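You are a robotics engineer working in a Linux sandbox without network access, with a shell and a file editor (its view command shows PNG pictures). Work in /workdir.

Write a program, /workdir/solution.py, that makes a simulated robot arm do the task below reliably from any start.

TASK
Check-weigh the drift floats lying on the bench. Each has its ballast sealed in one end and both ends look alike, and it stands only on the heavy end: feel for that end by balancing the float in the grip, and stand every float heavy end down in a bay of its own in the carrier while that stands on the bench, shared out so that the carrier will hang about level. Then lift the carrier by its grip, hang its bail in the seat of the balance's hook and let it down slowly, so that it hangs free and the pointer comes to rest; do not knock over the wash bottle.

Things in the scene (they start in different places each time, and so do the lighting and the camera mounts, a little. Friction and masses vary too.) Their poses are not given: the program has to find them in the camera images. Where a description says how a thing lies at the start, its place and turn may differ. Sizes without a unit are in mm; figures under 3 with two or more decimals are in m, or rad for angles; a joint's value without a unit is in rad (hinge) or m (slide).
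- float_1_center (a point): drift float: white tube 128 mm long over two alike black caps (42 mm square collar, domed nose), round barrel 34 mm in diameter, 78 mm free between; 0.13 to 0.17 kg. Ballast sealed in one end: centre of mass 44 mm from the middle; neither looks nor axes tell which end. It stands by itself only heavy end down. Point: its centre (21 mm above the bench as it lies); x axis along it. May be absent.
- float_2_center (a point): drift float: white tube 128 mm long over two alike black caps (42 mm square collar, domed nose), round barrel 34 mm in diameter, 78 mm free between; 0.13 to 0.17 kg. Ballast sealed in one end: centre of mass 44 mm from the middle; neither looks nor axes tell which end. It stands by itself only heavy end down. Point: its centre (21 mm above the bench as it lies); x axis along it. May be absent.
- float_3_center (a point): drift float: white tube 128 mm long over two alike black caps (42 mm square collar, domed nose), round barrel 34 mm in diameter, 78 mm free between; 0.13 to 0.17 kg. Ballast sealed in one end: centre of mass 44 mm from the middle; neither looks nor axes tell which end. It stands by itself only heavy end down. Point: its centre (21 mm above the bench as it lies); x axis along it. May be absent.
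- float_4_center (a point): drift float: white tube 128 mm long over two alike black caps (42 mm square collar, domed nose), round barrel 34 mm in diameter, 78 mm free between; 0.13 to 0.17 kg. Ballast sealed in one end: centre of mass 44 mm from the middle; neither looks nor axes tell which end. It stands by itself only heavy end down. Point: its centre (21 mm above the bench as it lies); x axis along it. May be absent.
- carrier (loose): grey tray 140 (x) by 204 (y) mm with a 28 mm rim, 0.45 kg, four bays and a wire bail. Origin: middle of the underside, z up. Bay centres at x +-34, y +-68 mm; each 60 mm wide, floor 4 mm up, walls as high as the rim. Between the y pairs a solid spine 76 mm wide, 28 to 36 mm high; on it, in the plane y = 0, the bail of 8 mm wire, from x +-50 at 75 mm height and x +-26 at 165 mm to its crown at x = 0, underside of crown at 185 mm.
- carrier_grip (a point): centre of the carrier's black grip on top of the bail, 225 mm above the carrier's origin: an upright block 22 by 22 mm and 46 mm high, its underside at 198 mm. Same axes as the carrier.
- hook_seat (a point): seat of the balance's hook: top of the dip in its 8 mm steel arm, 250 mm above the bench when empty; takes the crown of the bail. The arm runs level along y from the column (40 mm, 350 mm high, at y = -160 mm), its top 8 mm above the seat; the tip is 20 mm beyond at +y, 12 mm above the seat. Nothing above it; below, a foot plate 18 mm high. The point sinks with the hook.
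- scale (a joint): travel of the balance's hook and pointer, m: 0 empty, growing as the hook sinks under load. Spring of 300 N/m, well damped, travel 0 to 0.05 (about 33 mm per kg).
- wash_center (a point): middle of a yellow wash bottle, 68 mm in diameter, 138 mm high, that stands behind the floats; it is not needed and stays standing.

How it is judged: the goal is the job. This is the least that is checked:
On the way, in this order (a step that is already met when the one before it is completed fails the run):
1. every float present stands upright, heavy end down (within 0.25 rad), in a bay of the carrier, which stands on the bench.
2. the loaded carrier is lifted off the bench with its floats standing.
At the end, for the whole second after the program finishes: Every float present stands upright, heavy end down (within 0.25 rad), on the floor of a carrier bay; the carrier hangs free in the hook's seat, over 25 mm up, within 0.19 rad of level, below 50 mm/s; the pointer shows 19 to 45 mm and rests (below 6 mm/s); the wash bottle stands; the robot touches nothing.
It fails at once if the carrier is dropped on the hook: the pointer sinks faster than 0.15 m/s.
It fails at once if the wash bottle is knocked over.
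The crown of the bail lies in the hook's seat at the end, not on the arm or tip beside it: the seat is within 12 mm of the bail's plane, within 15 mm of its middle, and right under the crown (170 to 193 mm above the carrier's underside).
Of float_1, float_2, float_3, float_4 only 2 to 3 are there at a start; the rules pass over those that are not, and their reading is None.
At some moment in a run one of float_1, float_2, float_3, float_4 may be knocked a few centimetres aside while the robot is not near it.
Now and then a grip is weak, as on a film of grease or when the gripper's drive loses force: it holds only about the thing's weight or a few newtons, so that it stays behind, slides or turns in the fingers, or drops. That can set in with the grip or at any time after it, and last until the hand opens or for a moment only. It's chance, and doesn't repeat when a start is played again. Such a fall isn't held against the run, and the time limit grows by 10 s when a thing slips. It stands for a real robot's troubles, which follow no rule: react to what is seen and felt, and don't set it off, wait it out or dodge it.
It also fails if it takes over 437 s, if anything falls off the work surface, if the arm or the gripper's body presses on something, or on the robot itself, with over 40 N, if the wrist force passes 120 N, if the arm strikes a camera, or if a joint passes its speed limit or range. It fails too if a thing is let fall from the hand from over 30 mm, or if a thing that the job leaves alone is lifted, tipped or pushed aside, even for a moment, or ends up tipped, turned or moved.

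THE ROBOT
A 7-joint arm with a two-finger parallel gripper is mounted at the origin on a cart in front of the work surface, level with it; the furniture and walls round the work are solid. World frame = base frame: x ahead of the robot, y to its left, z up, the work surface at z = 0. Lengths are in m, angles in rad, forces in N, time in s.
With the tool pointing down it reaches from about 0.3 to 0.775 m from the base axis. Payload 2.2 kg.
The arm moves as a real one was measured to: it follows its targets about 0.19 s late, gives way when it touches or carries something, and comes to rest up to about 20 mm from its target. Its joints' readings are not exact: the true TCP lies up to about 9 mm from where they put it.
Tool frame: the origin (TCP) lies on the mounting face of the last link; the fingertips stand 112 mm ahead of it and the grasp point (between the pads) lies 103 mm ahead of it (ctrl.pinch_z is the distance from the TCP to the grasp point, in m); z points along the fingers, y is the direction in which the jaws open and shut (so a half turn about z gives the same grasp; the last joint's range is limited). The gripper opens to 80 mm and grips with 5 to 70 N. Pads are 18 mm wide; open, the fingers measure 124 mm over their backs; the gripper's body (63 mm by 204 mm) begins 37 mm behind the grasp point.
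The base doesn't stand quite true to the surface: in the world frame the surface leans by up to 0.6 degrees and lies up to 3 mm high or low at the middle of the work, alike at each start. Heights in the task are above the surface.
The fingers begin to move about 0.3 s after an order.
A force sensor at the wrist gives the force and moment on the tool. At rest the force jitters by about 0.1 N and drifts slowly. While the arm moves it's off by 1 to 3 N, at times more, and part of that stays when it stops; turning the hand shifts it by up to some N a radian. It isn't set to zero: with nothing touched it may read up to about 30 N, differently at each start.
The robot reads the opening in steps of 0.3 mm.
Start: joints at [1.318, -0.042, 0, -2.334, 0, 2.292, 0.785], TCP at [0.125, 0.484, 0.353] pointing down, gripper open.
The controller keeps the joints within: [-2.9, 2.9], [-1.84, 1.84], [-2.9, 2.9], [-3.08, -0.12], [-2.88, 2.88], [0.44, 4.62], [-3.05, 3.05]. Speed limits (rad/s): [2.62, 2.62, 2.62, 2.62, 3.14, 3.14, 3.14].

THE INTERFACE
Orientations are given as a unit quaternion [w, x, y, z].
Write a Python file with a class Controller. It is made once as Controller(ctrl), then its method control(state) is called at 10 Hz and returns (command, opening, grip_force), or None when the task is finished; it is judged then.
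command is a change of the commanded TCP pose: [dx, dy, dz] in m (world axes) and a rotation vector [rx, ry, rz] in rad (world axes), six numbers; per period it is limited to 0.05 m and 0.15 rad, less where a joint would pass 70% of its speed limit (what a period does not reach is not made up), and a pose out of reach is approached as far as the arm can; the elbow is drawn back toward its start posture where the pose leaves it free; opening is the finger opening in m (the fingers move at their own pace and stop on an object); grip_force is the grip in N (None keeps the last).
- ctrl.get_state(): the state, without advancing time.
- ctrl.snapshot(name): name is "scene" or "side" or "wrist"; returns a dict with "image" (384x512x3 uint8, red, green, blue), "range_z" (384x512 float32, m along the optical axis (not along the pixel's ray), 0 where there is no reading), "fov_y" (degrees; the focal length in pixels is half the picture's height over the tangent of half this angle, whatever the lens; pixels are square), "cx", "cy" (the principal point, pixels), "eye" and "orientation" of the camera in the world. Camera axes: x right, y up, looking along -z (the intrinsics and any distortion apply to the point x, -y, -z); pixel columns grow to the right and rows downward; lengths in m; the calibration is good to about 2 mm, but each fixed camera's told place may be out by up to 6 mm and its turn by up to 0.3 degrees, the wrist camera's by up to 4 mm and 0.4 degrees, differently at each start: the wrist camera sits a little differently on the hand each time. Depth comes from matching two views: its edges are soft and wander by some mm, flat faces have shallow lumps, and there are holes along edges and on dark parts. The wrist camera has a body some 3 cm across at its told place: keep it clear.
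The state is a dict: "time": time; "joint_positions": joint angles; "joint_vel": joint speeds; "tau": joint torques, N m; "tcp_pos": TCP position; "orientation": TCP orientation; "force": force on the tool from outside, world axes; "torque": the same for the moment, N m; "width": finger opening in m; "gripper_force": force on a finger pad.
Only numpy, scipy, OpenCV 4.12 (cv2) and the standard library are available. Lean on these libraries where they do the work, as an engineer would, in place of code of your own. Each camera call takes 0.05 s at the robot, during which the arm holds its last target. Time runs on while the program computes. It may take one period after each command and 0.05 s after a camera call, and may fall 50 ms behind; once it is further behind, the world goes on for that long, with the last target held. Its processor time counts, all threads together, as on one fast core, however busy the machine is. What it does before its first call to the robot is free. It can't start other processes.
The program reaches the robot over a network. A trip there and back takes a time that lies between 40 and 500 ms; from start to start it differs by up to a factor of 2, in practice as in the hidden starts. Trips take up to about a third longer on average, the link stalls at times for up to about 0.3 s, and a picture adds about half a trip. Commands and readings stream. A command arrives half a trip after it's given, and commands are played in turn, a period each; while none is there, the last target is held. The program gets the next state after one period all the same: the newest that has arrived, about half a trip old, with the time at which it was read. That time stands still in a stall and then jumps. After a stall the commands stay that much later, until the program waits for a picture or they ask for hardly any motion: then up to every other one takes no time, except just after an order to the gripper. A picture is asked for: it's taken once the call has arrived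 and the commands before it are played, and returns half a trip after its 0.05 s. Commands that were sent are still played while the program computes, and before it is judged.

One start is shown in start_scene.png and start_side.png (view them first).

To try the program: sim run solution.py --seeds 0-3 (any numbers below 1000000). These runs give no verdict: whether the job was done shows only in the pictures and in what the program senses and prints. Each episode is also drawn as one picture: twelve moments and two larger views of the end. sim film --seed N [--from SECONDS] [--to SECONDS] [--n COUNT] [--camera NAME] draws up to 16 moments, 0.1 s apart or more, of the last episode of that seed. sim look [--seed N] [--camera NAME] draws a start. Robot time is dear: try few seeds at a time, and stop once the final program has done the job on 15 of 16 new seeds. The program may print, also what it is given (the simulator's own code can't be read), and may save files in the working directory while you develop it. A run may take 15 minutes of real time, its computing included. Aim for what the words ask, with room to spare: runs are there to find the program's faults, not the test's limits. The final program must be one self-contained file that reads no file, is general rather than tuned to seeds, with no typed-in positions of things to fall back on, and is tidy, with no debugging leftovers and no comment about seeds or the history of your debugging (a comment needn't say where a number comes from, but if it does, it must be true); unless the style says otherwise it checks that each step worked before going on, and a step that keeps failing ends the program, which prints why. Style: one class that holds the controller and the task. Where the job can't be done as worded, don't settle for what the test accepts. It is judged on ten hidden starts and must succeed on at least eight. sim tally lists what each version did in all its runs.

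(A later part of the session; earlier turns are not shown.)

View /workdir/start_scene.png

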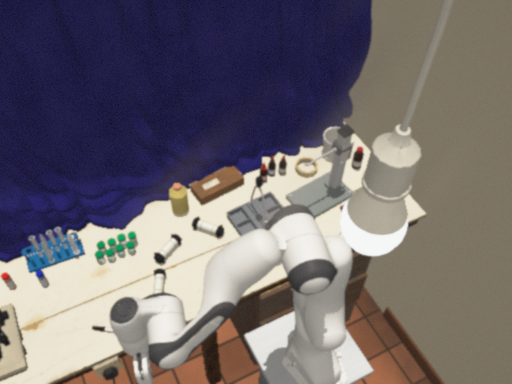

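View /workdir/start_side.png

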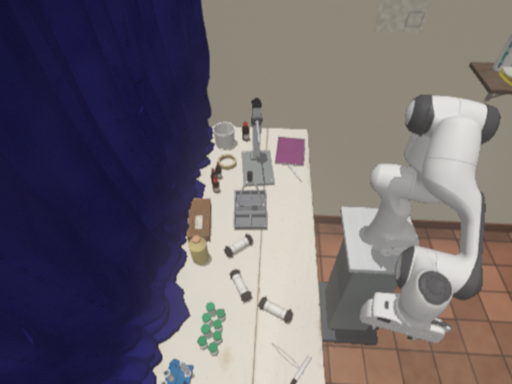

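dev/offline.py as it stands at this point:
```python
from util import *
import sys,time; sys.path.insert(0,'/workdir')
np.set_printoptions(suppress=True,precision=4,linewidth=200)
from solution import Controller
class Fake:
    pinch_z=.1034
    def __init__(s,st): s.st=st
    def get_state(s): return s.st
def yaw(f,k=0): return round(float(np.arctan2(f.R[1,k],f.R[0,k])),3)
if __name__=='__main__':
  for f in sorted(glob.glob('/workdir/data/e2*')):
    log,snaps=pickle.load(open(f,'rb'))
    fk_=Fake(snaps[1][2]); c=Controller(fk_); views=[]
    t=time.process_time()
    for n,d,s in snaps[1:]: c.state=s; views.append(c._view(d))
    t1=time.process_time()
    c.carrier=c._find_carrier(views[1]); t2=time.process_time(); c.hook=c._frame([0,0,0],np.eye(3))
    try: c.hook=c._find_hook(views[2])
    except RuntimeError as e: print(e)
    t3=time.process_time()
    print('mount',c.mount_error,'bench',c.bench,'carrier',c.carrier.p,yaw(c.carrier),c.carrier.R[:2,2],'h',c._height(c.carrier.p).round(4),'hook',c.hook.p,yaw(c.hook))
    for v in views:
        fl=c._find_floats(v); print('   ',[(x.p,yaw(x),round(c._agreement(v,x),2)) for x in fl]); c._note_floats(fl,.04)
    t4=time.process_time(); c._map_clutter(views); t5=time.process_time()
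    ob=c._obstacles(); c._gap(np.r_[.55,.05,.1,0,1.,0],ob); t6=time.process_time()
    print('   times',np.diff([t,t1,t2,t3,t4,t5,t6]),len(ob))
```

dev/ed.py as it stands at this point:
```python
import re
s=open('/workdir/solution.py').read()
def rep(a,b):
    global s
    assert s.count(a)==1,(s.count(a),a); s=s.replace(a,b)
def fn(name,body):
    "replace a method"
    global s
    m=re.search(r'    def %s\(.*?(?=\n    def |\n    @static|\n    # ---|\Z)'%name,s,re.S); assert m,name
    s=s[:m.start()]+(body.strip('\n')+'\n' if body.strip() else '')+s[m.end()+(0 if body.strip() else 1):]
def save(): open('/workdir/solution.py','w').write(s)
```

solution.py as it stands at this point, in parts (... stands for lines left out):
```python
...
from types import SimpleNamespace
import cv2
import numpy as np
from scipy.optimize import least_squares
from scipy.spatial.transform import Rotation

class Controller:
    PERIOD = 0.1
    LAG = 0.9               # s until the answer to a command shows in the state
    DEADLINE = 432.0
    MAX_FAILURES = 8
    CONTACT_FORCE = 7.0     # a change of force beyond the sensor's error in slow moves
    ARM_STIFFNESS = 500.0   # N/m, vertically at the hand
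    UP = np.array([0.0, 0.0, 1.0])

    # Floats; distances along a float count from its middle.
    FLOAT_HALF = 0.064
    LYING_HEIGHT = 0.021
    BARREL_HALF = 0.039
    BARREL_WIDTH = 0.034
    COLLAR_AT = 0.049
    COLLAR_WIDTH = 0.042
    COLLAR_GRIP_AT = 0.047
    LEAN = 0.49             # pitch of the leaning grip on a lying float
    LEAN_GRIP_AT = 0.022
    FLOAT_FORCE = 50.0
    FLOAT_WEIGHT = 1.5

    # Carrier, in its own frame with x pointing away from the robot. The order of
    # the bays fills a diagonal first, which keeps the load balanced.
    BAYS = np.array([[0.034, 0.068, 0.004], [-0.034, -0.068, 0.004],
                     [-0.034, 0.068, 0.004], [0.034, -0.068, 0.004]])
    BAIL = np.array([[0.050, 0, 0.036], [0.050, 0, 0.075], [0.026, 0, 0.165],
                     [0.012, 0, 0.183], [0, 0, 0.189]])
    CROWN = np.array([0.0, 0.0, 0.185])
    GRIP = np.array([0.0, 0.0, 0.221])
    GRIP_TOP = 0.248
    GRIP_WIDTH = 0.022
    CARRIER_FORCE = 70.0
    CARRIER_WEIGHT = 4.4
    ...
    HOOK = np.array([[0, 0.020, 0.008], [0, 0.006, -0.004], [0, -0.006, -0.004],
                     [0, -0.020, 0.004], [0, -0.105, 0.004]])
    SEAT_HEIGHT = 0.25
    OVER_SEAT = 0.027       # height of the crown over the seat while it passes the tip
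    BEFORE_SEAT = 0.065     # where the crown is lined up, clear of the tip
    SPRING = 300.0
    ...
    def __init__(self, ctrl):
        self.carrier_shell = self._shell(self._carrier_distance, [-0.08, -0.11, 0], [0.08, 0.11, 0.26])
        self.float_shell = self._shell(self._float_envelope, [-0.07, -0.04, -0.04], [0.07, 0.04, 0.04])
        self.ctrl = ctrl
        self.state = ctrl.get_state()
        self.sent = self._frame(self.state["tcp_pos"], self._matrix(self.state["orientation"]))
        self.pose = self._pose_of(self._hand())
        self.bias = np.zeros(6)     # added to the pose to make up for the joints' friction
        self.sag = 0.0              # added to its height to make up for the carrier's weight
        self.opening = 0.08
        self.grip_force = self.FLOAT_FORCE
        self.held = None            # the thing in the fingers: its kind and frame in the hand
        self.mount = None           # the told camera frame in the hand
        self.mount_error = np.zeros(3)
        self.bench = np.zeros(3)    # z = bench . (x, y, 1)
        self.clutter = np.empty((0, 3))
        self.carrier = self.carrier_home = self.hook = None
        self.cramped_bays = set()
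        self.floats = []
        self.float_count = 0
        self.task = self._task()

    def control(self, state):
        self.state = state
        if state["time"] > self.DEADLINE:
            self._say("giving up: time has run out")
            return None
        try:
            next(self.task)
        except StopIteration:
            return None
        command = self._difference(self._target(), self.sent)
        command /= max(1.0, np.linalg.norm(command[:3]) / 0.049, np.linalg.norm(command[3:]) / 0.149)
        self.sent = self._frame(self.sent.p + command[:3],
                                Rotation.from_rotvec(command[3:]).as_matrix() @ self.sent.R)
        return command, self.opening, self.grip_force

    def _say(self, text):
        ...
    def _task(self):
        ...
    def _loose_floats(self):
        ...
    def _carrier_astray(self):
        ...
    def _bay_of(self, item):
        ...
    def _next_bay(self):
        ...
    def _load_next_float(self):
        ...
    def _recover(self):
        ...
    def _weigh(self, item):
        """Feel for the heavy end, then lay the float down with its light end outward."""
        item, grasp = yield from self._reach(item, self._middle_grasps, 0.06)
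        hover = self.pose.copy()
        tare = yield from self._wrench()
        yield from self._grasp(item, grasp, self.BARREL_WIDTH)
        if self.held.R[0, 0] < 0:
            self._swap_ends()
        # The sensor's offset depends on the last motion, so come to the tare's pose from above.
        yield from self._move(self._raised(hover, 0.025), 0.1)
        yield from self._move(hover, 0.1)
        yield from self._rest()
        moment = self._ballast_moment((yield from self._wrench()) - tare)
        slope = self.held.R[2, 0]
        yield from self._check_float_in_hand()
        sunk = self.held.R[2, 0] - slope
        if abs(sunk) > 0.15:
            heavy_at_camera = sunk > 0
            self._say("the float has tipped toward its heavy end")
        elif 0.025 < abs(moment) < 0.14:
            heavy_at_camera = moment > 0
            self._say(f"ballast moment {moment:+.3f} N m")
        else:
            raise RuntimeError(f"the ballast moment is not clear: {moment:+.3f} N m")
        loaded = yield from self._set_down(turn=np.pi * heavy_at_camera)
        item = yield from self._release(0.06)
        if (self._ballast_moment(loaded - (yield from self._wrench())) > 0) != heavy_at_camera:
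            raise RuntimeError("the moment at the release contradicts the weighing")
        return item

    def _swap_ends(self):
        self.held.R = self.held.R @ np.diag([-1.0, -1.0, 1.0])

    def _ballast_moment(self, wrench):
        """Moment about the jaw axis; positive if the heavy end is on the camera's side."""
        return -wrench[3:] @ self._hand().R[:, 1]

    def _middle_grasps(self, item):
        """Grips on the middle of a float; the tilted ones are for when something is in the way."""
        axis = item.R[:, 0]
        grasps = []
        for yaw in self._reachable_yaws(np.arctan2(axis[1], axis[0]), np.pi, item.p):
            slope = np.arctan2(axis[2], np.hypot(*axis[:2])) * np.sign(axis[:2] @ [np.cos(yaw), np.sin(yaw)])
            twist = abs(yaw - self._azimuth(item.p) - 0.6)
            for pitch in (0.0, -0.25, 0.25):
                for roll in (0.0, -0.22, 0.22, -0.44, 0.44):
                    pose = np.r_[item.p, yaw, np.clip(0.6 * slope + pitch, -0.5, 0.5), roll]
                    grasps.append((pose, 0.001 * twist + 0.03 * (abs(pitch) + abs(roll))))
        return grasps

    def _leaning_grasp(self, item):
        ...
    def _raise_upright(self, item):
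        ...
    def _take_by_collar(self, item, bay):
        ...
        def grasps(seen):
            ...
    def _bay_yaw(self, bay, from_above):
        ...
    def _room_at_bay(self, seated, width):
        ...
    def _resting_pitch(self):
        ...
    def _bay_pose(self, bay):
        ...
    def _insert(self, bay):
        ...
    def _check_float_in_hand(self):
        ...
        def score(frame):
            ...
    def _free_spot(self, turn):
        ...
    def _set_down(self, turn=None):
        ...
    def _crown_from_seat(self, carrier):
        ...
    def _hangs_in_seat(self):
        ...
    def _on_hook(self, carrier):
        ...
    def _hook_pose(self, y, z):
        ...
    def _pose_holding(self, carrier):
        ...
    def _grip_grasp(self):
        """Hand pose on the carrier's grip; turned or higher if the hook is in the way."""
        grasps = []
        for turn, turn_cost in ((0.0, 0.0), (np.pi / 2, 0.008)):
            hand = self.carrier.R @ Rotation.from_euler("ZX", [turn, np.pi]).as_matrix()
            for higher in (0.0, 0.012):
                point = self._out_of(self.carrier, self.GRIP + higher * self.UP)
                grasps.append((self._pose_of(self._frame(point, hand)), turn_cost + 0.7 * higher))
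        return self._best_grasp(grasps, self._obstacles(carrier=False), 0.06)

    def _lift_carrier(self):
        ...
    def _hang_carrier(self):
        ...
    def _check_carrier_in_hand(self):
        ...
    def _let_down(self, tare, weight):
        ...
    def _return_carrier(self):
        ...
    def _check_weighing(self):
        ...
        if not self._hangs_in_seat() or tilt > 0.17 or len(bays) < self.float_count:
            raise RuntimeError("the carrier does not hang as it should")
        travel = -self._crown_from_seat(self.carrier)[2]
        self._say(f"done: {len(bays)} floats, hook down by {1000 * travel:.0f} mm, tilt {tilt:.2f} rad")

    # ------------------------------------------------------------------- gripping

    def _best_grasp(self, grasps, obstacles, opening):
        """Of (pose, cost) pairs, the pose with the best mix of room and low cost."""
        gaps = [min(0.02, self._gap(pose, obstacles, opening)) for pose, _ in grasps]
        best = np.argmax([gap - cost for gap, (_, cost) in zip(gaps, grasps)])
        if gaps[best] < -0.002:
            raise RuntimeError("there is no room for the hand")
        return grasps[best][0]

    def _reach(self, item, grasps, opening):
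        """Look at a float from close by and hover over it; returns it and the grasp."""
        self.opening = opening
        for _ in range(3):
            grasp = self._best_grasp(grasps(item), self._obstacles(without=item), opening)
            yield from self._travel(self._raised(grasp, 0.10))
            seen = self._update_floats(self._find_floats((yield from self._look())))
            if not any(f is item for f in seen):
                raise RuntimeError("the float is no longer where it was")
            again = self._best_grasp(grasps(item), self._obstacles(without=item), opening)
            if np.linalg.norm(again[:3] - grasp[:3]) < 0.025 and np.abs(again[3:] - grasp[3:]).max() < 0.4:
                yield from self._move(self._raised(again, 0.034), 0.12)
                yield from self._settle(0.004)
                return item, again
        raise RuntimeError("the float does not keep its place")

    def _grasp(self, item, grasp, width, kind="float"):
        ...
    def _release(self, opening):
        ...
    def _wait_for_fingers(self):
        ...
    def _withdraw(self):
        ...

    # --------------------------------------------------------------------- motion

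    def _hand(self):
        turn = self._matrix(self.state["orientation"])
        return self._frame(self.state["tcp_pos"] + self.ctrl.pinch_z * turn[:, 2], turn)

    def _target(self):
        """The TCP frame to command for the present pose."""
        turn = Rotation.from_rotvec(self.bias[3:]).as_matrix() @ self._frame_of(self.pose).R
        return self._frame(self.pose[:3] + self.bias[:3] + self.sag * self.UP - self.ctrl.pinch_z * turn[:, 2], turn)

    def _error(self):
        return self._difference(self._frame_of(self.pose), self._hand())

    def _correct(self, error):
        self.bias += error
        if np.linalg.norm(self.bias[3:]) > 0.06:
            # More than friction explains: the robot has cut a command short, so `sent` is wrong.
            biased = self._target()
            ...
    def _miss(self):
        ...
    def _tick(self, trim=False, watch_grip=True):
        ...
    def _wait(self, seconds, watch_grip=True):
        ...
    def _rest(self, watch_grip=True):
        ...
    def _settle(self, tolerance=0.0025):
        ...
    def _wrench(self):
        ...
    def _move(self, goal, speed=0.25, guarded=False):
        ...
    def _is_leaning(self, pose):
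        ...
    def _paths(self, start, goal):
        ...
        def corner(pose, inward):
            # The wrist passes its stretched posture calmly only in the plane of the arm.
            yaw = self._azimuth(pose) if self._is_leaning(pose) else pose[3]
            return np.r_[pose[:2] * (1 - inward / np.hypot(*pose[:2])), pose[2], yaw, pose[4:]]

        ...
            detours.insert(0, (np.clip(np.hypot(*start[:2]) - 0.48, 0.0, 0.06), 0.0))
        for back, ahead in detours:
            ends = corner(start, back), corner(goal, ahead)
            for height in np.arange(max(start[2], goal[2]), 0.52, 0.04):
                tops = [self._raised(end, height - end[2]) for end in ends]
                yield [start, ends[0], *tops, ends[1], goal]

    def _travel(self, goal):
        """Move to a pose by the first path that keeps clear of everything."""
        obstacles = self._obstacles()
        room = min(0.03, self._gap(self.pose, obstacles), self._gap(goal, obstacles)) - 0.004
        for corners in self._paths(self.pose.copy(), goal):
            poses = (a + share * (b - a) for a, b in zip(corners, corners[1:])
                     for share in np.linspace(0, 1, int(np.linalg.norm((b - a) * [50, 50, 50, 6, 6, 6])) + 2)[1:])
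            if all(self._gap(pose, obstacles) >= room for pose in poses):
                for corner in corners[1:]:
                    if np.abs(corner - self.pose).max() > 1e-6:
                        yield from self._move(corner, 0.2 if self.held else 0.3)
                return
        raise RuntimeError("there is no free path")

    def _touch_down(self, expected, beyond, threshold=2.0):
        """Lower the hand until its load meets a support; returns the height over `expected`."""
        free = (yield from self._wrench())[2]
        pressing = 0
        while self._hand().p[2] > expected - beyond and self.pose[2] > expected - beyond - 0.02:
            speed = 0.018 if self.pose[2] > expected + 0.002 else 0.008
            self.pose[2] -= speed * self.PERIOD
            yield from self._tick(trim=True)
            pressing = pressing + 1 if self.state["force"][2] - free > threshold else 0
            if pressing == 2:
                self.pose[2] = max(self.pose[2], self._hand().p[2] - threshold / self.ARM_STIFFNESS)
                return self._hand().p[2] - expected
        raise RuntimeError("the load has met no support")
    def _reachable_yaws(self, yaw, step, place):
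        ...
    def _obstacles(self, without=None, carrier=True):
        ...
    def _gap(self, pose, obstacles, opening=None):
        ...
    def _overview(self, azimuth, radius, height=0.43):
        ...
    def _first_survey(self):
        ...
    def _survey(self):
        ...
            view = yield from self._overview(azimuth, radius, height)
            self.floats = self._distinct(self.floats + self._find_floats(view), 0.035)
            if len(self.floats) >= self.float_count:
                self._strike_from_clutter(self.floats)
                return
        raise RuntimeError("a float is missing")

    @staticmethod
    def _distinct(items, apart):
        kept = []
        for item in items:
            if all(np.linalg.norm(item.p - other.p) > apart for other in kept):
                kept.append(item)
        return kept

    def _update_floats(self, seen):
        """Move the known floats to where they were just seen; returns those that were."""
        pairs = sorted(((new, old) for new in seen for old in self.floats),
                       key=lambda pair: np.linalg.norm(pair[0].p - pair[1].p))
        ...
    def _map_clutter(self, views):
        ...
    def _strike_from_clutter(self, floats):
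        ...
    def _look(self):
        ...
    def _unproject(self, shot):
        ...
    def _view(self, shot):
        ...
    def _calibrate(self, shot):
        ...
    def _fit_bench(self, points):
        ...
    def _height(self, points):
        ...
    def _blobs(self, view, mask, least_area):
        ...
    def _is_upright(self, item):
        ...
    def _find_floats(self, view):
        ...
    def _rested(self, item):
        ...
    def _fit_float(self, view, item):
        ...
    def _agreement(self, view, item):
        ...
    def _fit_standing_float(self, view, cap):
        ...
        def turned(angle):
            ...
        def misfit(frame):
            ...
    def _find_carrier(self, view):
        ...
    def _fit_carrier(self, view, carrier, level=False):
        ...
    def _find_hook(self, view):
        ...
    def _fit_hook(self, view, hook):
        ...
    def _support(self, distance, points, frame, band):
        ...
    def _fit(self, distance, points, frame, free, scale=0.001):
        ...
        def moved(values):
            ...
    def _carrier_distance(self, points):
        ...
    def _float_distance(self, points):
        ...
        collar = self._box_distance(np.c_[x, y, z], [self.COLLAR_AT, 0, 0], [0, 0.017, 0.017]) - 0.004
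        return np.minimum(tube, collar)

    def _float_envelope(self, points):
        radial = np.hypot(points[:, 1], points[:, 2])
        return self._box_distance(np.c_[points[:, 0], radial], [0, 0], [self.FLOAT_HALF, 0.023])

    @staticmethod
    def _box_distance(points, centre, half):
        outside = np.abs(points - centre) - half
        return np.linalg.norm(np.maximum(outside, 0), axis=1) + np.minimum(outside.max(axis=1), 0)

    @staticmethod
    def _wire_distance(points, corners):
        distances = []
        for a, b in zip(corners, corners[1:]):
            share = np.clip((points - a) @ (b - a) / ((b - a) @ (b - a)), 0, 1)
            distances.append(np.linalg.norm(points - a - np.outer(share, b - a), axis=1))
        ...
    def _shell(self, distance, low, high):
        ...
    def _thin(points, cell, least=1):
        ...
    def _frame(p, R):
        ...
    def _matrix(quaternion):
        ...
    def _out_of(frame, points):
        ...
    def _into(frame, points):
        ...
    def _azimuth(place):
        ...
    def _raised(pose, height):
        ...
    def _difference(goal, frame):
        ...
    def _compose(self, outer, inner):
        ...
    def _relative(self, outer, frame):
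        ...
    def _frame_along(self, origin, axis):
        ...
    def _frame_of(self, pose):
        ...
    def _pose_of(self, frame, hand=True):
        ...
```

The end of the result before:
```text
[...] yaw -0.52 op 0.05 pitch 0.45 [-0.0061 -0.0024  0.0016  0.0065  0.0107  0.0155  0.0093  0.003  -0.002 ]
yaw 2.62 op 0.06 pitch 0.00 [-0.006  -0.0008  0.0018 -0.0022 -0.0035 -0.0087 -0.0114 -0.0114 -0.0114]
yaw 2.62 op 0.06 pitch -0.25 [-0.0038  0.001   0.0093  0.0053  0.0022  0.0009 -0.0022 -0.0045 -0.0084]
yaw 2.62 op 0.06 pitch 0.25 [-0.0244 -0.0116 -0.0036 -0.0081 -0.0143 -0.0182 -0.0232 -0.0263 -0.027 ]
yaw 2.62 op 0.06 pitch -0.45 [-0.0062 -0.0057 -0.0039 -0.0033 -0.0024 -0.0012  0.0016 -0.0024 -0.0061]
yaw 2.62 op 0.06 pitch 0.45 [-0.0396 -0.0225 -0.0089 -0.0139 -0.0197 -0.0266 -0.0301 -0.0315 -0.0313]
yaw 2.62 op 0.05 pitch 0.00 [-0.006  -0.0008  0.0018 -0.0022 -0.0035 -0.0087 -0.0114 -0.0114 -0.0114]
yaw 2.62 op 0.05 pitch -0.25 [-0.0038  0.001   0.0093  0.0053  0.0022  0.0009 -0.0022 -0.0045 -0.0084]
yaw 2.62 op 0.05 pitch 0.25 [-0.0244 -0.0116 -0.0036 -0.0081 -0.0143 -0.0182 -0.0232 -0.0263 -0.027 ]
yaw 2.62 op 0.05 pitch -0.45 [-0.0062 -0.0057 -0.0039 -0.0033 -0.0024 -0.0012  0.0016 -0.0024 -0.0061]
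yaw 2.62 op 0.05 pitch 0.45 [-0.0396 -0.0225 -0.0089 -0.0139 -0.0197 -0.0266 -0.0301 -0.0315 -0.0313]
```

```bash
cd /workdir/dev && cat > v26.py <<'E'
from offline import *
import matplotlib; matplotlib.use('Agg'); import matplotlib.pyplot as plt
E
cat > v26.py <<'E'
from offline import *
rows=[]
for tag in '77101 22620 28405 50062 38372 25621 89582'.split():
    L,S=load(tag); c=Controller(Fake(S[0][2]))
    P=np.array([l[1] for l in L]); B=np.array([l[2] for l in L]); H=[]
    for l in L: c.state=l[0]; H.append(c._hand().p)
    H=np.array(H); d=np.diff(P,axis=0); up=(d[:,2]>1e-5)&(abs(d[:,[0,1,3,4,5]]).max(1)<.3*abs(d[:,2]))
    for i in np.flatnonzero(up[1:]&~up[:-1])+1:
        j=i
        while j<len(up) and up[j]: j+=1
        if P[j,2]-P[i,2]<.035 or abs(d[i-8:i]).max()>1e-4: continue
        rad=P[i,:2]/np.hypot(*P[i,:2]); out=[]
        for h in (.005,.01,.02,.03,.04):
            k=i+np.argmax(H[i:i+40,2]-H[i,2]>h); out.append(((H[k]-H[i])[:2]@rad)*1e3 if k>i else np.nan)
        k=i+np.argmax(H[i:i+40,2]-H[i,2]>.03)
        print(tag,'%.0f'%L[i][0]['time'],'r %.2f z %.2f pitch %.2f dyaw %.1f'%(np.hypot(*P[i,:2]),P[i,2],P[i,4],P[i,3]-c._azimuth(P[i])),np.round(out,0),'side %.0f'%(np.cross(np.r_[rad,0],H[k]-H[i])[2]*1e3),'bias r %.0f'%(B[i,:2]@rad*1e3))
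E
python3 v26.py
```

```text
77101 23 r 0.64 z 0.02 pitch -0.26 dyaw 1.8 [ 4.  7. 12. 13. 14.] side 1 bias r 5
77101 29 r 0.64 z 0.06 pitch -0.26 dyaw 1.8 [ 3.  5.  8. 10. 11.] side 1 bias r 5
77101 42 r 0.58 z 0.02 pitch -0.24 dyaw 0.0 [10. 13. 17. 18. 23.] side 0 bias r 6
77101 58 r 0.58 z 0.02 pitch 0.01 dyaw 0.0 [ 6.  8. 10. 12. 13.] side 0 bias r 6
22620 19 r 0.49 z 0.02 pitch -0.00 dyaw 0.7 [ 5. 10. 10. 12. 13.] side -1 bias r 4
22620 40 r 0.48 z 0.02 pitch -0.48 dyaw -0.0 [ 5.  7.  9. 10. 12.] side 1 bias r 4
22620 66 r 0.51 z 0.11 pitch -0.12 dyaw 1.5 [3. 4. 4. 4. 4.] side -1 bias r 0
22620 80 r 0.62 z 0.11 pitch -0.12 dyaw 1.5 [5. 7. 8. 8. 7.] side 3 bias r 5
22620 97 r 0.65 z 0.02 pitch 0.01 dyaw -0.3 [ 5.  7. 11. 11. 13.] side 0 bias r 5
22620 116 r 0.58 z 0.02 pitch -0.01 dyaw 3.1 [ 4.  8. 10. 10. 13.] side -1 bias r 2
22620 129 r 0.60 z 0.02 pitch -0.48 dyaw 0.0 [ 6.  9. 10. 11. 11.] side 0 bias r 4
22620 168 r 0.65 z 0.02 pitch -0.00 dyaw 0.7 [ 4.  7.  9. 12. 13.] side -0 bias r 5
22620 239 r 0.58 z 0.22 pitch 0.01 dyaw 0.1 [0. 1. 1. 1. 1.] side -0 bias r -2
22620 264 r 0.61 z 0.26 pitch -0.00 dyaw 0.6 [5. 6. 6. 6. 6.] side -0 bias r 1
28405 24 r 0.61 z 0.02 pitch -0.01 dyaw 3.2 [ 6.  9. 11. 12. 13.] side -0 bias r 6
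28405 50 r 0.54 z 0.02 pitch -0.48 dyaw 0.0 [5. 7. 9. 9. 9.] side 0 bias r 4
28405 79 r 0.54 z 0.11 pitch -0.12 dyaw 1.6 [3. 4. 4. 5. 5.] side -0 bias r 0
28405 93 r 0.66 z 0.11 pitch -0.12 dyaw 1.5 [5. 7. 9. 9. 8.] side 3 bias r 6
28405 111 r 0.65 z 0.02 pitch 0.00 dyaw 0.5 [ 5.  9. 11. 13. 14.] side -0 bias r 5
28405 139 r 0.60 z 0.02 pitch -0.48 dyaw 0.0 [ 5.  8.  9. 11. 12.] side -0 bias r 3
28405 180 r 0.62 z 0.22 pitch 0.01 dyaw 0.0 [1. 1. 1. 1. 1.] side 0 bias r -2
28405 206 r 0.64 z 0.26 pitch 0.00 dyaw 0.6 [4. 5. 6. 5. 5.] side -0 bias r 1
50062 19 r 0.44 z 0.02 pitch 0.01 dyaw -0.7 [ 5.  7. 10. 12. 13.] side -0 bias r 4
50062 22 r 0.44 z 0.05 pitch 0.01 dyaw -0.7 [ 5.  7.  9. 10. 12.] side -1 bias r 4
50062 41 r 0.48 z 0.02 pitch -0.48 dyaw 0.0 [ 7.  7.  9. 10. 12.] side -1 bias r 5
50062 68 r 0.51 z 0.11 pitch -0.12 dyaw 1.6 [3. 4. 4. 5. 5.] side -1 bias r 1
50062 84 r 0.64 z 0.11 pitch -0.12 dyaw 1.3 [5. 8. 9. 9. 8.] side 3 bias r 6
50062 101 r 0.56 z 0.02 pitch -0.00 dyaw 1.2 [ 5.  8. 11. 12. 14.] side 0 bias r 4
50062 125 r 0.57 z 0.02 pitch -0.48 dyaw 0.0 [ 7.  9. 10. 11. 11.] side -0 bias r 3
50062 162 r 0.67 z 0.02 pitch -0.00 dyaw 1.5 [ 5.  8. 10. 13. 15.] side -0 bias r 6
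50062 190 r 0.60 z 0.02 pitch -0.48 dyaw -0.0 [ 6.  8. 10. 10. 12.] side 0 bias r 5
50062 231 r 0.59 z 0.22 pitch 0.01 dyaw -0.1 [2. 3. 3. 4. 5.] side -0 bias r -2
50062 234 r 0.59 z 0.29 pitch 0.01 dyaw -0.1 [1. 1. 1. 0. 0.] side 0 bias r -2
50062 252 r 0.59 z 0.22 pitch 0.02 dyaw -0.1 [0. 1. 1. 1. 1.] side 0 bias r -2
50062 282 r 0.64 z 0.26 pitch -0.00 dyaw 0.6 [4. 6. 7. 7. 7.] side 0 bias r -1
38372 20 r 0.55 z 0.02 pitch 0.01 dyaw -0.8 [ 5.  8. 10. 11. 13.] side -0 bias r 5
38372 24 r 0.55 z 0.05 pitch 0.01 dyaw -0.8 [ 5.  5.  9.  9. 11.] side -1 bias r 5
38372 40 r 0.52 z 0.02 pitch -0.00 dyaw 3.1 [ 5.  9. 13. 13. 16.] side -1 bias r 7
38372 53 r 0.54 z 0.02 pitch -0.48 dyaw 0.0 [ 8.  8.  9. 11. 12.] side -0 bias r 4
38372 79 r 0.53 z 0.11 pitch -0.12 dyaw 1.6 [3. 4. 4. 5. 5.] side -1 bias r 1
38372 96 r 0.63 z 0.11 pitch -0.12 dyaw 1.6 [7. 7. 8. 8. 7.] side 3 bias r 6
38372 114 r 0.42 z 0.02 pitch 0.01 dyaw -0.6 [ 6.  8. 10. 12. 12.] side -1 bias r 4
38372 136 r 0.48 z 0.02 pitch -0.48 dyaw 0.0 [ 5.  7.  9. 10. 12.] side -1 bias r 5
38372 145 r 0.51 z 0.14 pitch 1.09 dyaw 0.3 [4. 6. 5. 5. 5.] side -1 bias r 3
38372 182 r 0.50 z 0.11 pitch -0.22 dyaw -1.6 [6. 7. 8. 8. 8.] side 1 bias r 6
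38372 198 r 0.58 z 0.11 pitch -0.22 dyaw -1.3 [  5.   7.   7.   8. -48.] side -7 bias r 4
38372 221 r 0.60 z 0.22 pitch 0.01 dyaw 0.1 [1. 1. 1. 1. 1.] side 0 bias r -2
38372 228 r 0.59 z 0.33 pitch 0.00 dyaw 0.4 [ 0.  0.  0.  0. -0.] side 0 bias r -2
38372 247 r 0.59 z 0.23 pitch 0.01 dyaw 0.2 [1. 1. 1. 1. 1.] side -0 bias r -2
38372 272 r 0.62 z 0.26 pitch -0.00 dyaw 0.5 [3. 5. 5. 5. 5.] side 0 bias r 0
25621 23 r 0.43 z 0.02 pitch -0.01 dyaw 1.8 [ 5.  8. 10. 12. 12.] side -0 bias r 5
25621 45 r 0.48 z 0.02 pitch -0.48 dyaw 0.0 [ 7.  7.  9. 10. 12.] side 0 bias r 5
25621 74 r 0.53 z 0.11 pitch -0.12 dyaw 1.5 [2. 4. 5. 5. 5.] side -0 bias r 0
25621 83 r 0.54 z 0.17 pitch -0.12 dyaw 1.4 [8. 8. 8. 8. 8.] side 6 bias r -0
25621 101 r 0.60 z 0.02 pitch -0.00 dyaw 0.8 [ 5.  8. 10. 12. 14.] side -0 bias r 5
25621 123 r 0.54 z 0.02 pitch -0.48 dyaw -0.0 [ 7.  7.  9. 10. 12.] side 1 bias r 4
25621 151 r 0.55 z 0.11 pitch -0.12 dyaw -1.6 [7. 7. 9. 9. 9.] side 0 bias r 4
25621 168 r 0.61 z 0.11 pitch -0.12 dyaw -1.5 [7. 9. 9. 9. 8.] side -5 bias r 6
25621 193 r 0.57 z 0.22 pitch 0.01 dyaw -0.0 [3. 5. 7. 7. 7.] side -0 bias r 4
25621 203 r 0.61 z 0.33 pitch 0.01 dyaw 0.5 [ 0.  0. -0. -0. -0.] side 0 bias r -4
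25621 217 r 0.51 z 0.43 pitch 0.30 dyaw 0.0 [ 2.  4.  2. -0. -4.] side 0 bias r -0
25621 239 r 0.54 z 0.12 pitch -0.12 dyaw 1.3 [5. 7. 8. 8. 8.] side 1 bias r 4
25621 268 r 0.55 z 0.13 pitch -0.03 dyaw 0.0 [nan nan nan nan nan] side 0 bias r -10
25621 286 r 0.55 z 0.13 pitch -0.03 dyaw 0.0 [nan nan nan nan nan] side 0 bias r -9
25621 305 r 0.55 z 0.13 pitch -0.03 dyaw 0.0 [nan nan nan nan nan] side 0 bias r -7
89582 19 r 0.46 z 0.02 pitch 0.01 dyaw -0.5 [ 7.  7. 11. 13. 13.] side -0 bias r 4
89582 41 r 0.51 z 0.02 pitch -0.48 dyaw 0.0 [ 6.  7.  9. 11. 11.] side -1 bias r 5
89582 69 r 0.52 z 0.11 pitch -0.12 dyaw 1.6 [2. 4. 5. 5. 5.] side -1 bias r 0
89582 83 r 0.63 z 0.11 pitch -0.12 dyaw 1.5 [6. 7. 8. 8. 8.] side 3 bias r 6
89582 103 r 0.62 z 0.02 pitch -0.01 dyaw 1.6 [ 7. 10. 11. 13. 13.] side 0 bias r 5
89582 107 r 0.62 z 0.06 pitch -0.01 dyaw 1.6 [ 4.  6.  9. 10. 10.] side 0 bias r 5
89582 127 r 0.57 z 0.02 pitch -0.48 dyaw 0.0 [ 5.  8.  9. 11. 12.] side 0 bias r 5
89582 166 r 0.47 z 0.02 pitch 0.00 dyaw 0.4 [ 5.  7. 10. 13. 13.] side -0 bias r 4
89582 187 r 0.48 z 0.02 pitch -0.48 dyaw 0.0 [ 6.  8.  9. 11. 11.] side -0 bias r 5
89582 228 r 0.59 z 0.22 pitch 0.01 dyaw 0.1 [0. 1. 1. 1. 1.] side -0 bias r -2
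89582 255 r 0.61 z 0.27 pitch -0.00 dyaw 0.5 [5. 5. 6. 6. 6.] side -0 bias r 1
```

```bash
cd /workdir/dev && cat > e32.py <<'E'
from ed import *
rep('''    ARM_STIFFNESS = 500.0   # N/m, vertically at the hand
''','''    ARM_STIFFNESS = 500.0   # N/m, vertically at the hand
    RISE_PLAY = 0.025       # the joints' friction reverses over this much of a rise...
    RISE_DRIFT = 0.012      # ...and near the bench lets the hand drift outward by this much
    SENSOR_LEVER = 0.2      # from the point about which the moment is read to the grasp point
''')
rep('''    FLOAT_FORCE = 50.0
''','''    BARREL_OPENING = 0.054
    FLOAT_FORCE = 50.0
''')
rep('''        self.sag = 0.0  ''','''        self.trail = self.pose[2]   # a height that follows the pose's at up to RISE_PLAY below it
        self.sag = 0.0  ''')
rep('''        command = self._difference(self._target(), self.sent)
''','''        self.trail = np.clip(self.trail, self.pose[2] - self.RISE_PLAY, self.pose[2])
        command = self._difference(self._target(), self.sent)
''')
fn('_target','''
    def _target(self):
        """The TCP frame to command for the present pose."""
        turn = Rotation.from_rotvec(self.bias[3:]).as_matrix() @ self._frame_of(self.pose).R
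        drift = self.RISE_DRIFT * (self.pose[2] - self.trail) / self.RISE_PLAY * max(0.0, 1 - self.trail / 0.25)
        point = self._drawn_in(self.pose, drift)[:3] + self.bias[:3] + self.sag * self.UP
        return self._frame(point - self.ctrl.pinch_z * turn[:, 2], turn)
''')
rep('''    @staticmethod
    def _difference(''','''    @staticmethod
    def _drawn_in(pose, distance):
        return np.r_[pose[:2] * (1 - distance / np.hypot(*pose[:2])), pose[2:]]

    @staticmethod
    def _difference(''')
rep('''            # The wrist passes its stretched posture calmly only in the plane of the arm.
            yaw = self._azimuth(pose) if self._is_leaning(pose) else pose[3]
            return np.r_[pose[:2] * (1 - inward / np.hypot(*pose[:2])), pose[2], yaw, pose[4:]]
''','''            pose = self._drawn_in(pose, inward)
            if self._is_leaning(pose):
                # The wrist passes its stretched posture calmly only in the plane of the arm.
                pose[3] = self._azimuth(pose)
            return pose
''')
fn('_travel','''
    def _travel(self, goal):
        """Move to a pose by the first path that keeps clear of everything."""
        obstacles = self._obstacles()
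        ends = [(end[:2], self._gap(end, obstacles)) for end in (self.pose, goal)]

        def clear(pose, growth):
            """Near the ends their own room will do; it should grow with the distance from them."""
            room = min(gap + growth * np.linalg.norm(pose[:2] - place) for place, gap in ends)
            return self._gap(pose, obstacles) >= min(room, 0.03) - 0.004

        for growth in (0.4, 0.0):
            for corners in self._paths(self.pose.copy(), goal):
                poses = (a + share * (b - a) for a, b in zip(corners, corners[1:])
                         for share in np.linspace(0, 1, int(np.linalg.norm((b - a) * [50, 50, 50, 6, 6, 6])) + 2)[1:])
                if all(clear(pose, growth) for pose in poses):
                    for corner in corners[1:]:
                        if np.abs(corner - self.pose).max() > 1e-6:
                            yield from self._move(corner, 0.2 if self.held else 0.3)
                    return
        raise RuntimeError("there is no free path")
''')
fn('_ballast_moment','''
    def _ballast_moment(self, wrench):
        """Moment about the jaw axis through the grasp point; positive if the camera's side is heavy."""
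        turn = self._hand().R
        leaning = np.cross(self.SENSOR_LEVER * turn[:, 2], -self.FLOAT_WEIGHT * self.UP)
        return (leaning - wrench[3:]) @ turn[:, 1]
''')
fn('_best_grasp','''
    def _best_grasp(self, grasps, obstacles, opening):
        """Of (pose, cost) pairs, the pose with the best mix of room and low cost."""
        best, best_score = None, -np.inf
        for pose, cost in sorted(grasps, key=lambda grasp: grasp[1]):
            if best_score >= 0.03 - cost:
                break
            gap = self._gap(pose, obstacles, opening)
            score = min(gap, 0.02) + min(gap, 0.01) - cost
            if gap > -0.002 and score > best_score:
                best, best_score = pose, score
        if best is None:
            raise RuntimeError("there is no room for the hand")
        return best
''')
rep("self._reach(item, self._middle_grasps, 0.06)","self._reach(item, self._middle_grasps, self.BARREL_OPENING)")
rep('''            for pitch in (0.0, -0.25, 0.25):
                for roll in (0.0, -0.22, 0.22, -0.44, 0.44):
''','''            for pitch in np.linspace(-0.4, 0.4, 5):
                for roll in np.linspace(-0.42, 0.42, 7):
''')
rep("0.001 * twist + 0.03 * (abs(pitch) + abs(roll))","0.001 * twist + 0.02 * np.hypot(pitch, roll)")
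save()
E
python3 e32.py; cat > iksim.py <<'E'
from offline import *
Q0=np.array([1.318,-0.042,0,-2.334,0,2.292,0.785]); LO=np.array([-2.9,-1.84,-2.9,-3.08,-2.88,.44,-3.05]); HI=np.array([2.9,1.84,2.9,-.12,2.88,4.62,3.05]); VM=np.array([2.62]*4+[3.14]*3)
def step(q,T):
    q0=q.copy()
    for it in range(4):
        F,Ts=fk(q); J=np.array([np.r_[np.cross(t[:3,2],F[:3,3]-t[:3,3]),t[:3,2]] for t in Ts]).T
        e=np.r_[T.p-F[:3,3],Rot.from_matrix(T.R@F[:3,:3].T).as_rotvec()]
        Ji=J.T@np.linalg.inv(J@J.T+1e-4*np.eye(6)); dq=Ji@e
        if it==0: dq+=(np.eye(7)-np.linalg.pinv(J)@J)@(0.03*(Q0-q)*[0,0,1,0,0,0,0])*2
        q=np.clip(q+dq,LO,HI)
    return q,(abs(q-q0)/.1/VM).max()
if __name__=='__main__':
  for tag in ['22620','38372']:
    L,S=load(tag); c=Controller(Fake(S[0][2])); q=Q0.copy(); E=[]
    for i,(st,p,b) in enumerate(L[:-8]):
        c.pose=p; c.trail=p[2]; q,v=step(q,c._target()); E.append(np.r_[q[[2,4]],L[i+7][0]['joint_positions'][[2,4]],v])
    E=np.array(E); print(tag,np.abs(E[:,:2]-E[:,2:4]).max(0),np.abs(E).max(0))
E
python3 iksim.py
```

```text
22620 [0.3171 0.2141] [0.4935 0.467  0.3999 0.3574 0.499 ]
38372 [0.4073 0.2182] [0.5992 0.688  0.597  0.6524 0.5634]
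```

```bash
cd /workdir/dev && cat > v27.py <<'E'
from iksim import *
from multiprocessing import Pool
L,S=load('77101'); st0=S[0][2]
def trial(seed):
    rng=np.random.default_rng(seed); c=Controller(Fake(st0)); c.state=dict(st0); c._say=lambda t:None
    r=rng.uniform(.42,.68); az=rng.uniform(0.05,.75); p=np.r_[r*np.cos(az),r*np.sin(az),.021]; a=rng.uniform(-np.pi,np.pi)
    it=c._frame_along(p,np.r_[np.cos(a),np.sin(a),0]); G=c._middle_grasps(it); g=G[rng.integers(len(G))][0]
    turn=np.pi*rng.integers(2); rs=np.clip(r-.03,.46,.58)
    def seq():
        yield from c._travel(np.r_[.45,.245,.43,.5,.3,0]); c.log=[]
        yield from c._travel(c._raised(g,.1)); yield from c._move(c._raised(g,.034),.12); yield from c._wait_(25)
        yield from c._move(g,.05); yield from c._wait_(30); c.mark=[len(c.log)]
        c.held=c._relative(c._frame_of(g),it); c.held.kind='float'; c.held.width=c.state['width']
        ax=c.held.R[:,0]*np.sign(c.held.R[0,0]); c.held.R=np.c_[ax,[0,1,0],np.cross(ax,[0,1,0])]
        yield from c._move(c._raised(g,.034),.1); yield from c._wait_(30)
        c.sp=sp=c._free_spot(turn); yield from c._travel(c._raised(sp,.05)); yield from c._wait_(10); yield from c._move(sp,.02); yield from c._wait_(30); c.mark.append(len(c.log))
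        item=c._compose(c._frame_of(sp),c.held); c.held=None; c.floats=[item]; c.opening=.06
        yield from c._travel(c._raised(c._leaning_grasp(item),.1)); yield from c._wait_(10)
    def w(n):
        for _ in range(n): yield
    c._wait_=w; q=Q0.copy(); c.log=[]
    for _ in seq():
        c.trail=c.pose[2]; q,v=step(q,c._target()); c.log.append(np.r_[q,v])
    A=np.array(c.log); parts=np.split(A,c.mark)
    return np.r_[r,g[3]-az,g[4],g[5],turn,np.hypot(*c.sp[:2]),[abs(x[:,4]).max() for x in parts],A[:,7].max(),abs(A[:,6]).max()]
if __name__=='__main__':
    R=np.array(Pool(8).map(trial,range(400))); np.save('R.npy',R); np.set_printoptions(precision=2)
    bad=(R[:,6:9].max(1)>1.3)|(R[:,9]>.75)|(R[:,10]>3); print(bad.mean())
    for k in (0,.2,.4): print('pitch',k,[round(bad[(abs(abs(R[:,2])-k)<.01)&(abs(abs(R[:,3])-j)<.01)].mean(),2) for j in (0,.14,.28,.42)])
    print('r dyaw pitch roll turn rspot q5a q5b q5c v q7'); print(R[bad][:40])
E
OMP_NUM_THREADS=1 python3 v27.py
```

```text
multiprocessing.pool.RemoteTraceback: 
"""
Traceback (most recent call last):
  File "/workdir/dev/v27.py", line 22, in trial
    for _ in seq():
             ~~~^^
  File "/workdir/dev/v27.py", line 18, in seq
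    yield from c._travel(c._raised(c._leaning_grasp(item),.1)); yield from c._wait_(10)
    ^^^^^^^^^^^^^^^^^^^^^^^^^^^^^^^^^^^^^^^^^^^^^^^^^^^^^^^^^^
  File "/workdir/solution.py", line 783, in _travel
    raise RuntimeError("there is no free path")
RuntimeError: there is no free path
"""

The above exception was the direct cause of the following exception:

Traceback (most recent call last):
  File "/workdir/dev/v27.py", line 27, in <module>
    R=np.array(Pool(8).map(trial,range(400))); np.save('R.npy',R); np.set_printoptions(precision=2)
               ~~~~~~~~~~~^^^^^^^^^^^^^^^^^^
RuntimeError: there is no free path
```

```bash
cd /workdir/dev && cat > e33.py <<'E'
from ed import *
rep('''            raise RuntimeError("the moment at the release contradicts the weighing")
''','''            raise RuntimeError("the moment at the release contradicts the weighing")
        yield from self._withdraw()
''')
rep('''            yield from self._travel(self._raised(grasp, 0.10))
''','''            yield from self._travel(self._over(grasp, 0.10))
''')
rep("yield from self._move(self._raised(again, 0.034), 0.12)","yield from self._move(self._over(again, 0.034), 0.12)")
rep('''    def _reach(self''','''    def _over(self, grasp, distance):
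        """The pose from which a grasp is approached: above it, in the middle plane of the jaws."""
        return np.r_[grasp[:3] - distance * self._frame_of(grasp * [1, 1, 1, 1, 0, 1]).R[:, 2], grasp[3:]]

    def _reach(self''')
save()
E
python3 e33.py; sed -i 's/c._raised(g,/c._over(g,/g; s/c.opening=.06$/c.opening=.06; yield from c._withdraw()/' v27.py; OMP_NUM_THREADS=1 python3 v27.py
```

```text
0.3
pitch 0 [np.float64(0.0), np.float64(0.0), np.float64(0.05), np.float64(0.3)]
pitch 0.2 [np.float64(0.0), np.float64(0.05), np.float64(0.19), np.float64(0.34)]
pitch 0.4 [np.float64(0.3), np.float64(0.51), np.float64(0.55), np.float64(0.6)]
r dyaw pitch roll turn rspot q5a q5b q5c v q7
[[ 0.49 -1.43  0.4  -0.    0.    0.49  0.88  2.36  2.36  0.95  3.05]
 [ 0.67  2.58  0.4   0.14  0.    0.58  0.52  1.5   1.49  0.5   1.91]
 [ 0.58  1.05  0.4  -0.28  0.    0.58  1.72  2.2   2.82  9.94  3.01]
 [ 0.51  1.26  0.2  -0.28  3.14  0.49  1.68  1.67  0.64  0.65  2.78]
 [ 0.64  1.31  0.4   0.14  0.    0.58  0.66  1.49  1.49  0.5   1.1 ]
 [ 0.53  1.02  0.4  -0.14  0.    0.52  1.54  2.24  2.88  1.36  2.27]
 [ 0.49  0.39 -0.2  -0.28  3.14  0.49  0.62  1.43  0.6   0.7   2.22]
 [ 0.51  0.14 -0.2  -0.28  3.14  0.49  0.46  1.37  0.6   0.7   2.22]
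 [ 0.48  0.23  0.2  -0.28  3.14  0.49  1.44  1.65  0.3   0.87  2.49]
 [ 0.46 -1.22  0.    0.28  0.    0.46  1.61  1.61  0.79  0.45  1.56]
 [ 0.54 -1.03  0.    0.42  0.    0.52  1.62  1.62  0.82  0.57  1.13]
 [ 0.42  0.86 -0.4  -0.42  3.14  0.46  1.22  2.88  2.88  0.84  3.05]
 [ 0.47  2.15  0.4  -0.14  0.    0.46  0.85  2.83  2.88  0.47  2.19]
 [ 0.62 -1.25 -0.4   0.42  3.14  0.58  1.21  1.41  1.41  0.38  1.92]
 [ 0.45 -0.82 -0.4   0.42  3.14  0.46  1.15  1.73  1.73  0.52  1.88]
 [ 0.52 -0.38 -0.4  -0.    3.14  0.52  0.24  2.12  2.58  2.96  3.05]
 [ 0.51  2.   -0.4  -0.28  3.14  0.52  1.94  2.86  2.88  3.37  3.05]
 [ 0.42  1.53 -0.4  -0.28  3.14  0.46  1.67  2.88  2.88  0.52  3.05]
 [ 0.61  2.96 -0.2  -0.28  3.14  0.58  0.85  0.85  0.76  0.49  3.05]
 [ 0.57  3.25  0.2  -0.42  0.    0.58  0.6   1.56  0.3   0.76  2.88]
 [ 0.5   0.27  0.4   0.28  3.14  0.52  1.54  1.52  0.32  0.66  2.14]
 [ 0.43  1.94  0.4  -0.14  0.    0.46  1.04  2.85  2.88  0.51  2.19]
 [ 0.53  3.09 -0.2  -0.28  0.    0.52  0.83  1.02  0.11  0.56  3.05]
 [ 0.55  0.45  0.4  -0.    3.14  0.55  1.56  1.56  0.17  0.66  2.36]
 [ 0.57 -1.27  0.4  -0.28  3.14  0.58  0.57  2.71  2.58 13.29  3.05]
 [ 0.52 -1.67 -0.4  -0.14  3.14  0.52  0.66  2.24  2.76  3.14  3.05]
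 [ 0.53 -0.75  0.4  -0.42  3.14  0.55  0.87  2.88  2.59  3.44  3.05]
 [ 0.47  0.64  0.4  -0.14  3.14  0.46  2.2   2.19  0.38  1.47  2.52]
 [ 0.49  1.32  0.4  -0.42  0.    0.49  0.98  1.12  2.11  1.73  2.5 ]
 [ 0.58 -1.04  0.4  -0.42  0.    0.58  0.61  1.41  1.41  0.35  2.5 ]
 [ 0.46 -1.57  0.    0.42  0.    0.46  2.59  2.63  0.92  1.87  1.83]
 [ 0.46 -0.13  0.2   0.14  3.14  0.46  1.34  1.34  0.26  0.47  2.15]
 [ 0.45  1.24  0.2   0.28  0.    0.46  0.52  1.32  1.32  0.41  0.98]
 [ 0.44  0.75  0.   -0.42  3.14  0.46  1.73  2.88  2.62  0.65  3.05]
 [ 0.61 -0.57  0.4  -0.28  3.14  0.58  0.92  1.5   0.3   0.68  2.54]
 [ 0.6  -0.2   0.4   0.28  3.14  0.58  1.58  1.58  0.31  0.62  2.17]
 [ 0.46  2.21  0.2  -0.42  3.14  0.46  1.48  1.46  1.04  0.62  3.  ]
 [ 0.62 -0.79 -0.4   0.42  3.14  0.58  0.87  1.41  1.41  0.38  1.92]
 [ 0.44  1.68  0.4  -0.28  3.14  0.46  0.65  1.42  1.86  0.67  2.02]
 [ 0.46  0.93  0.2  -0.42  3.14  0.46  2.51  2.88  2.73  1.18  3.05]]
```

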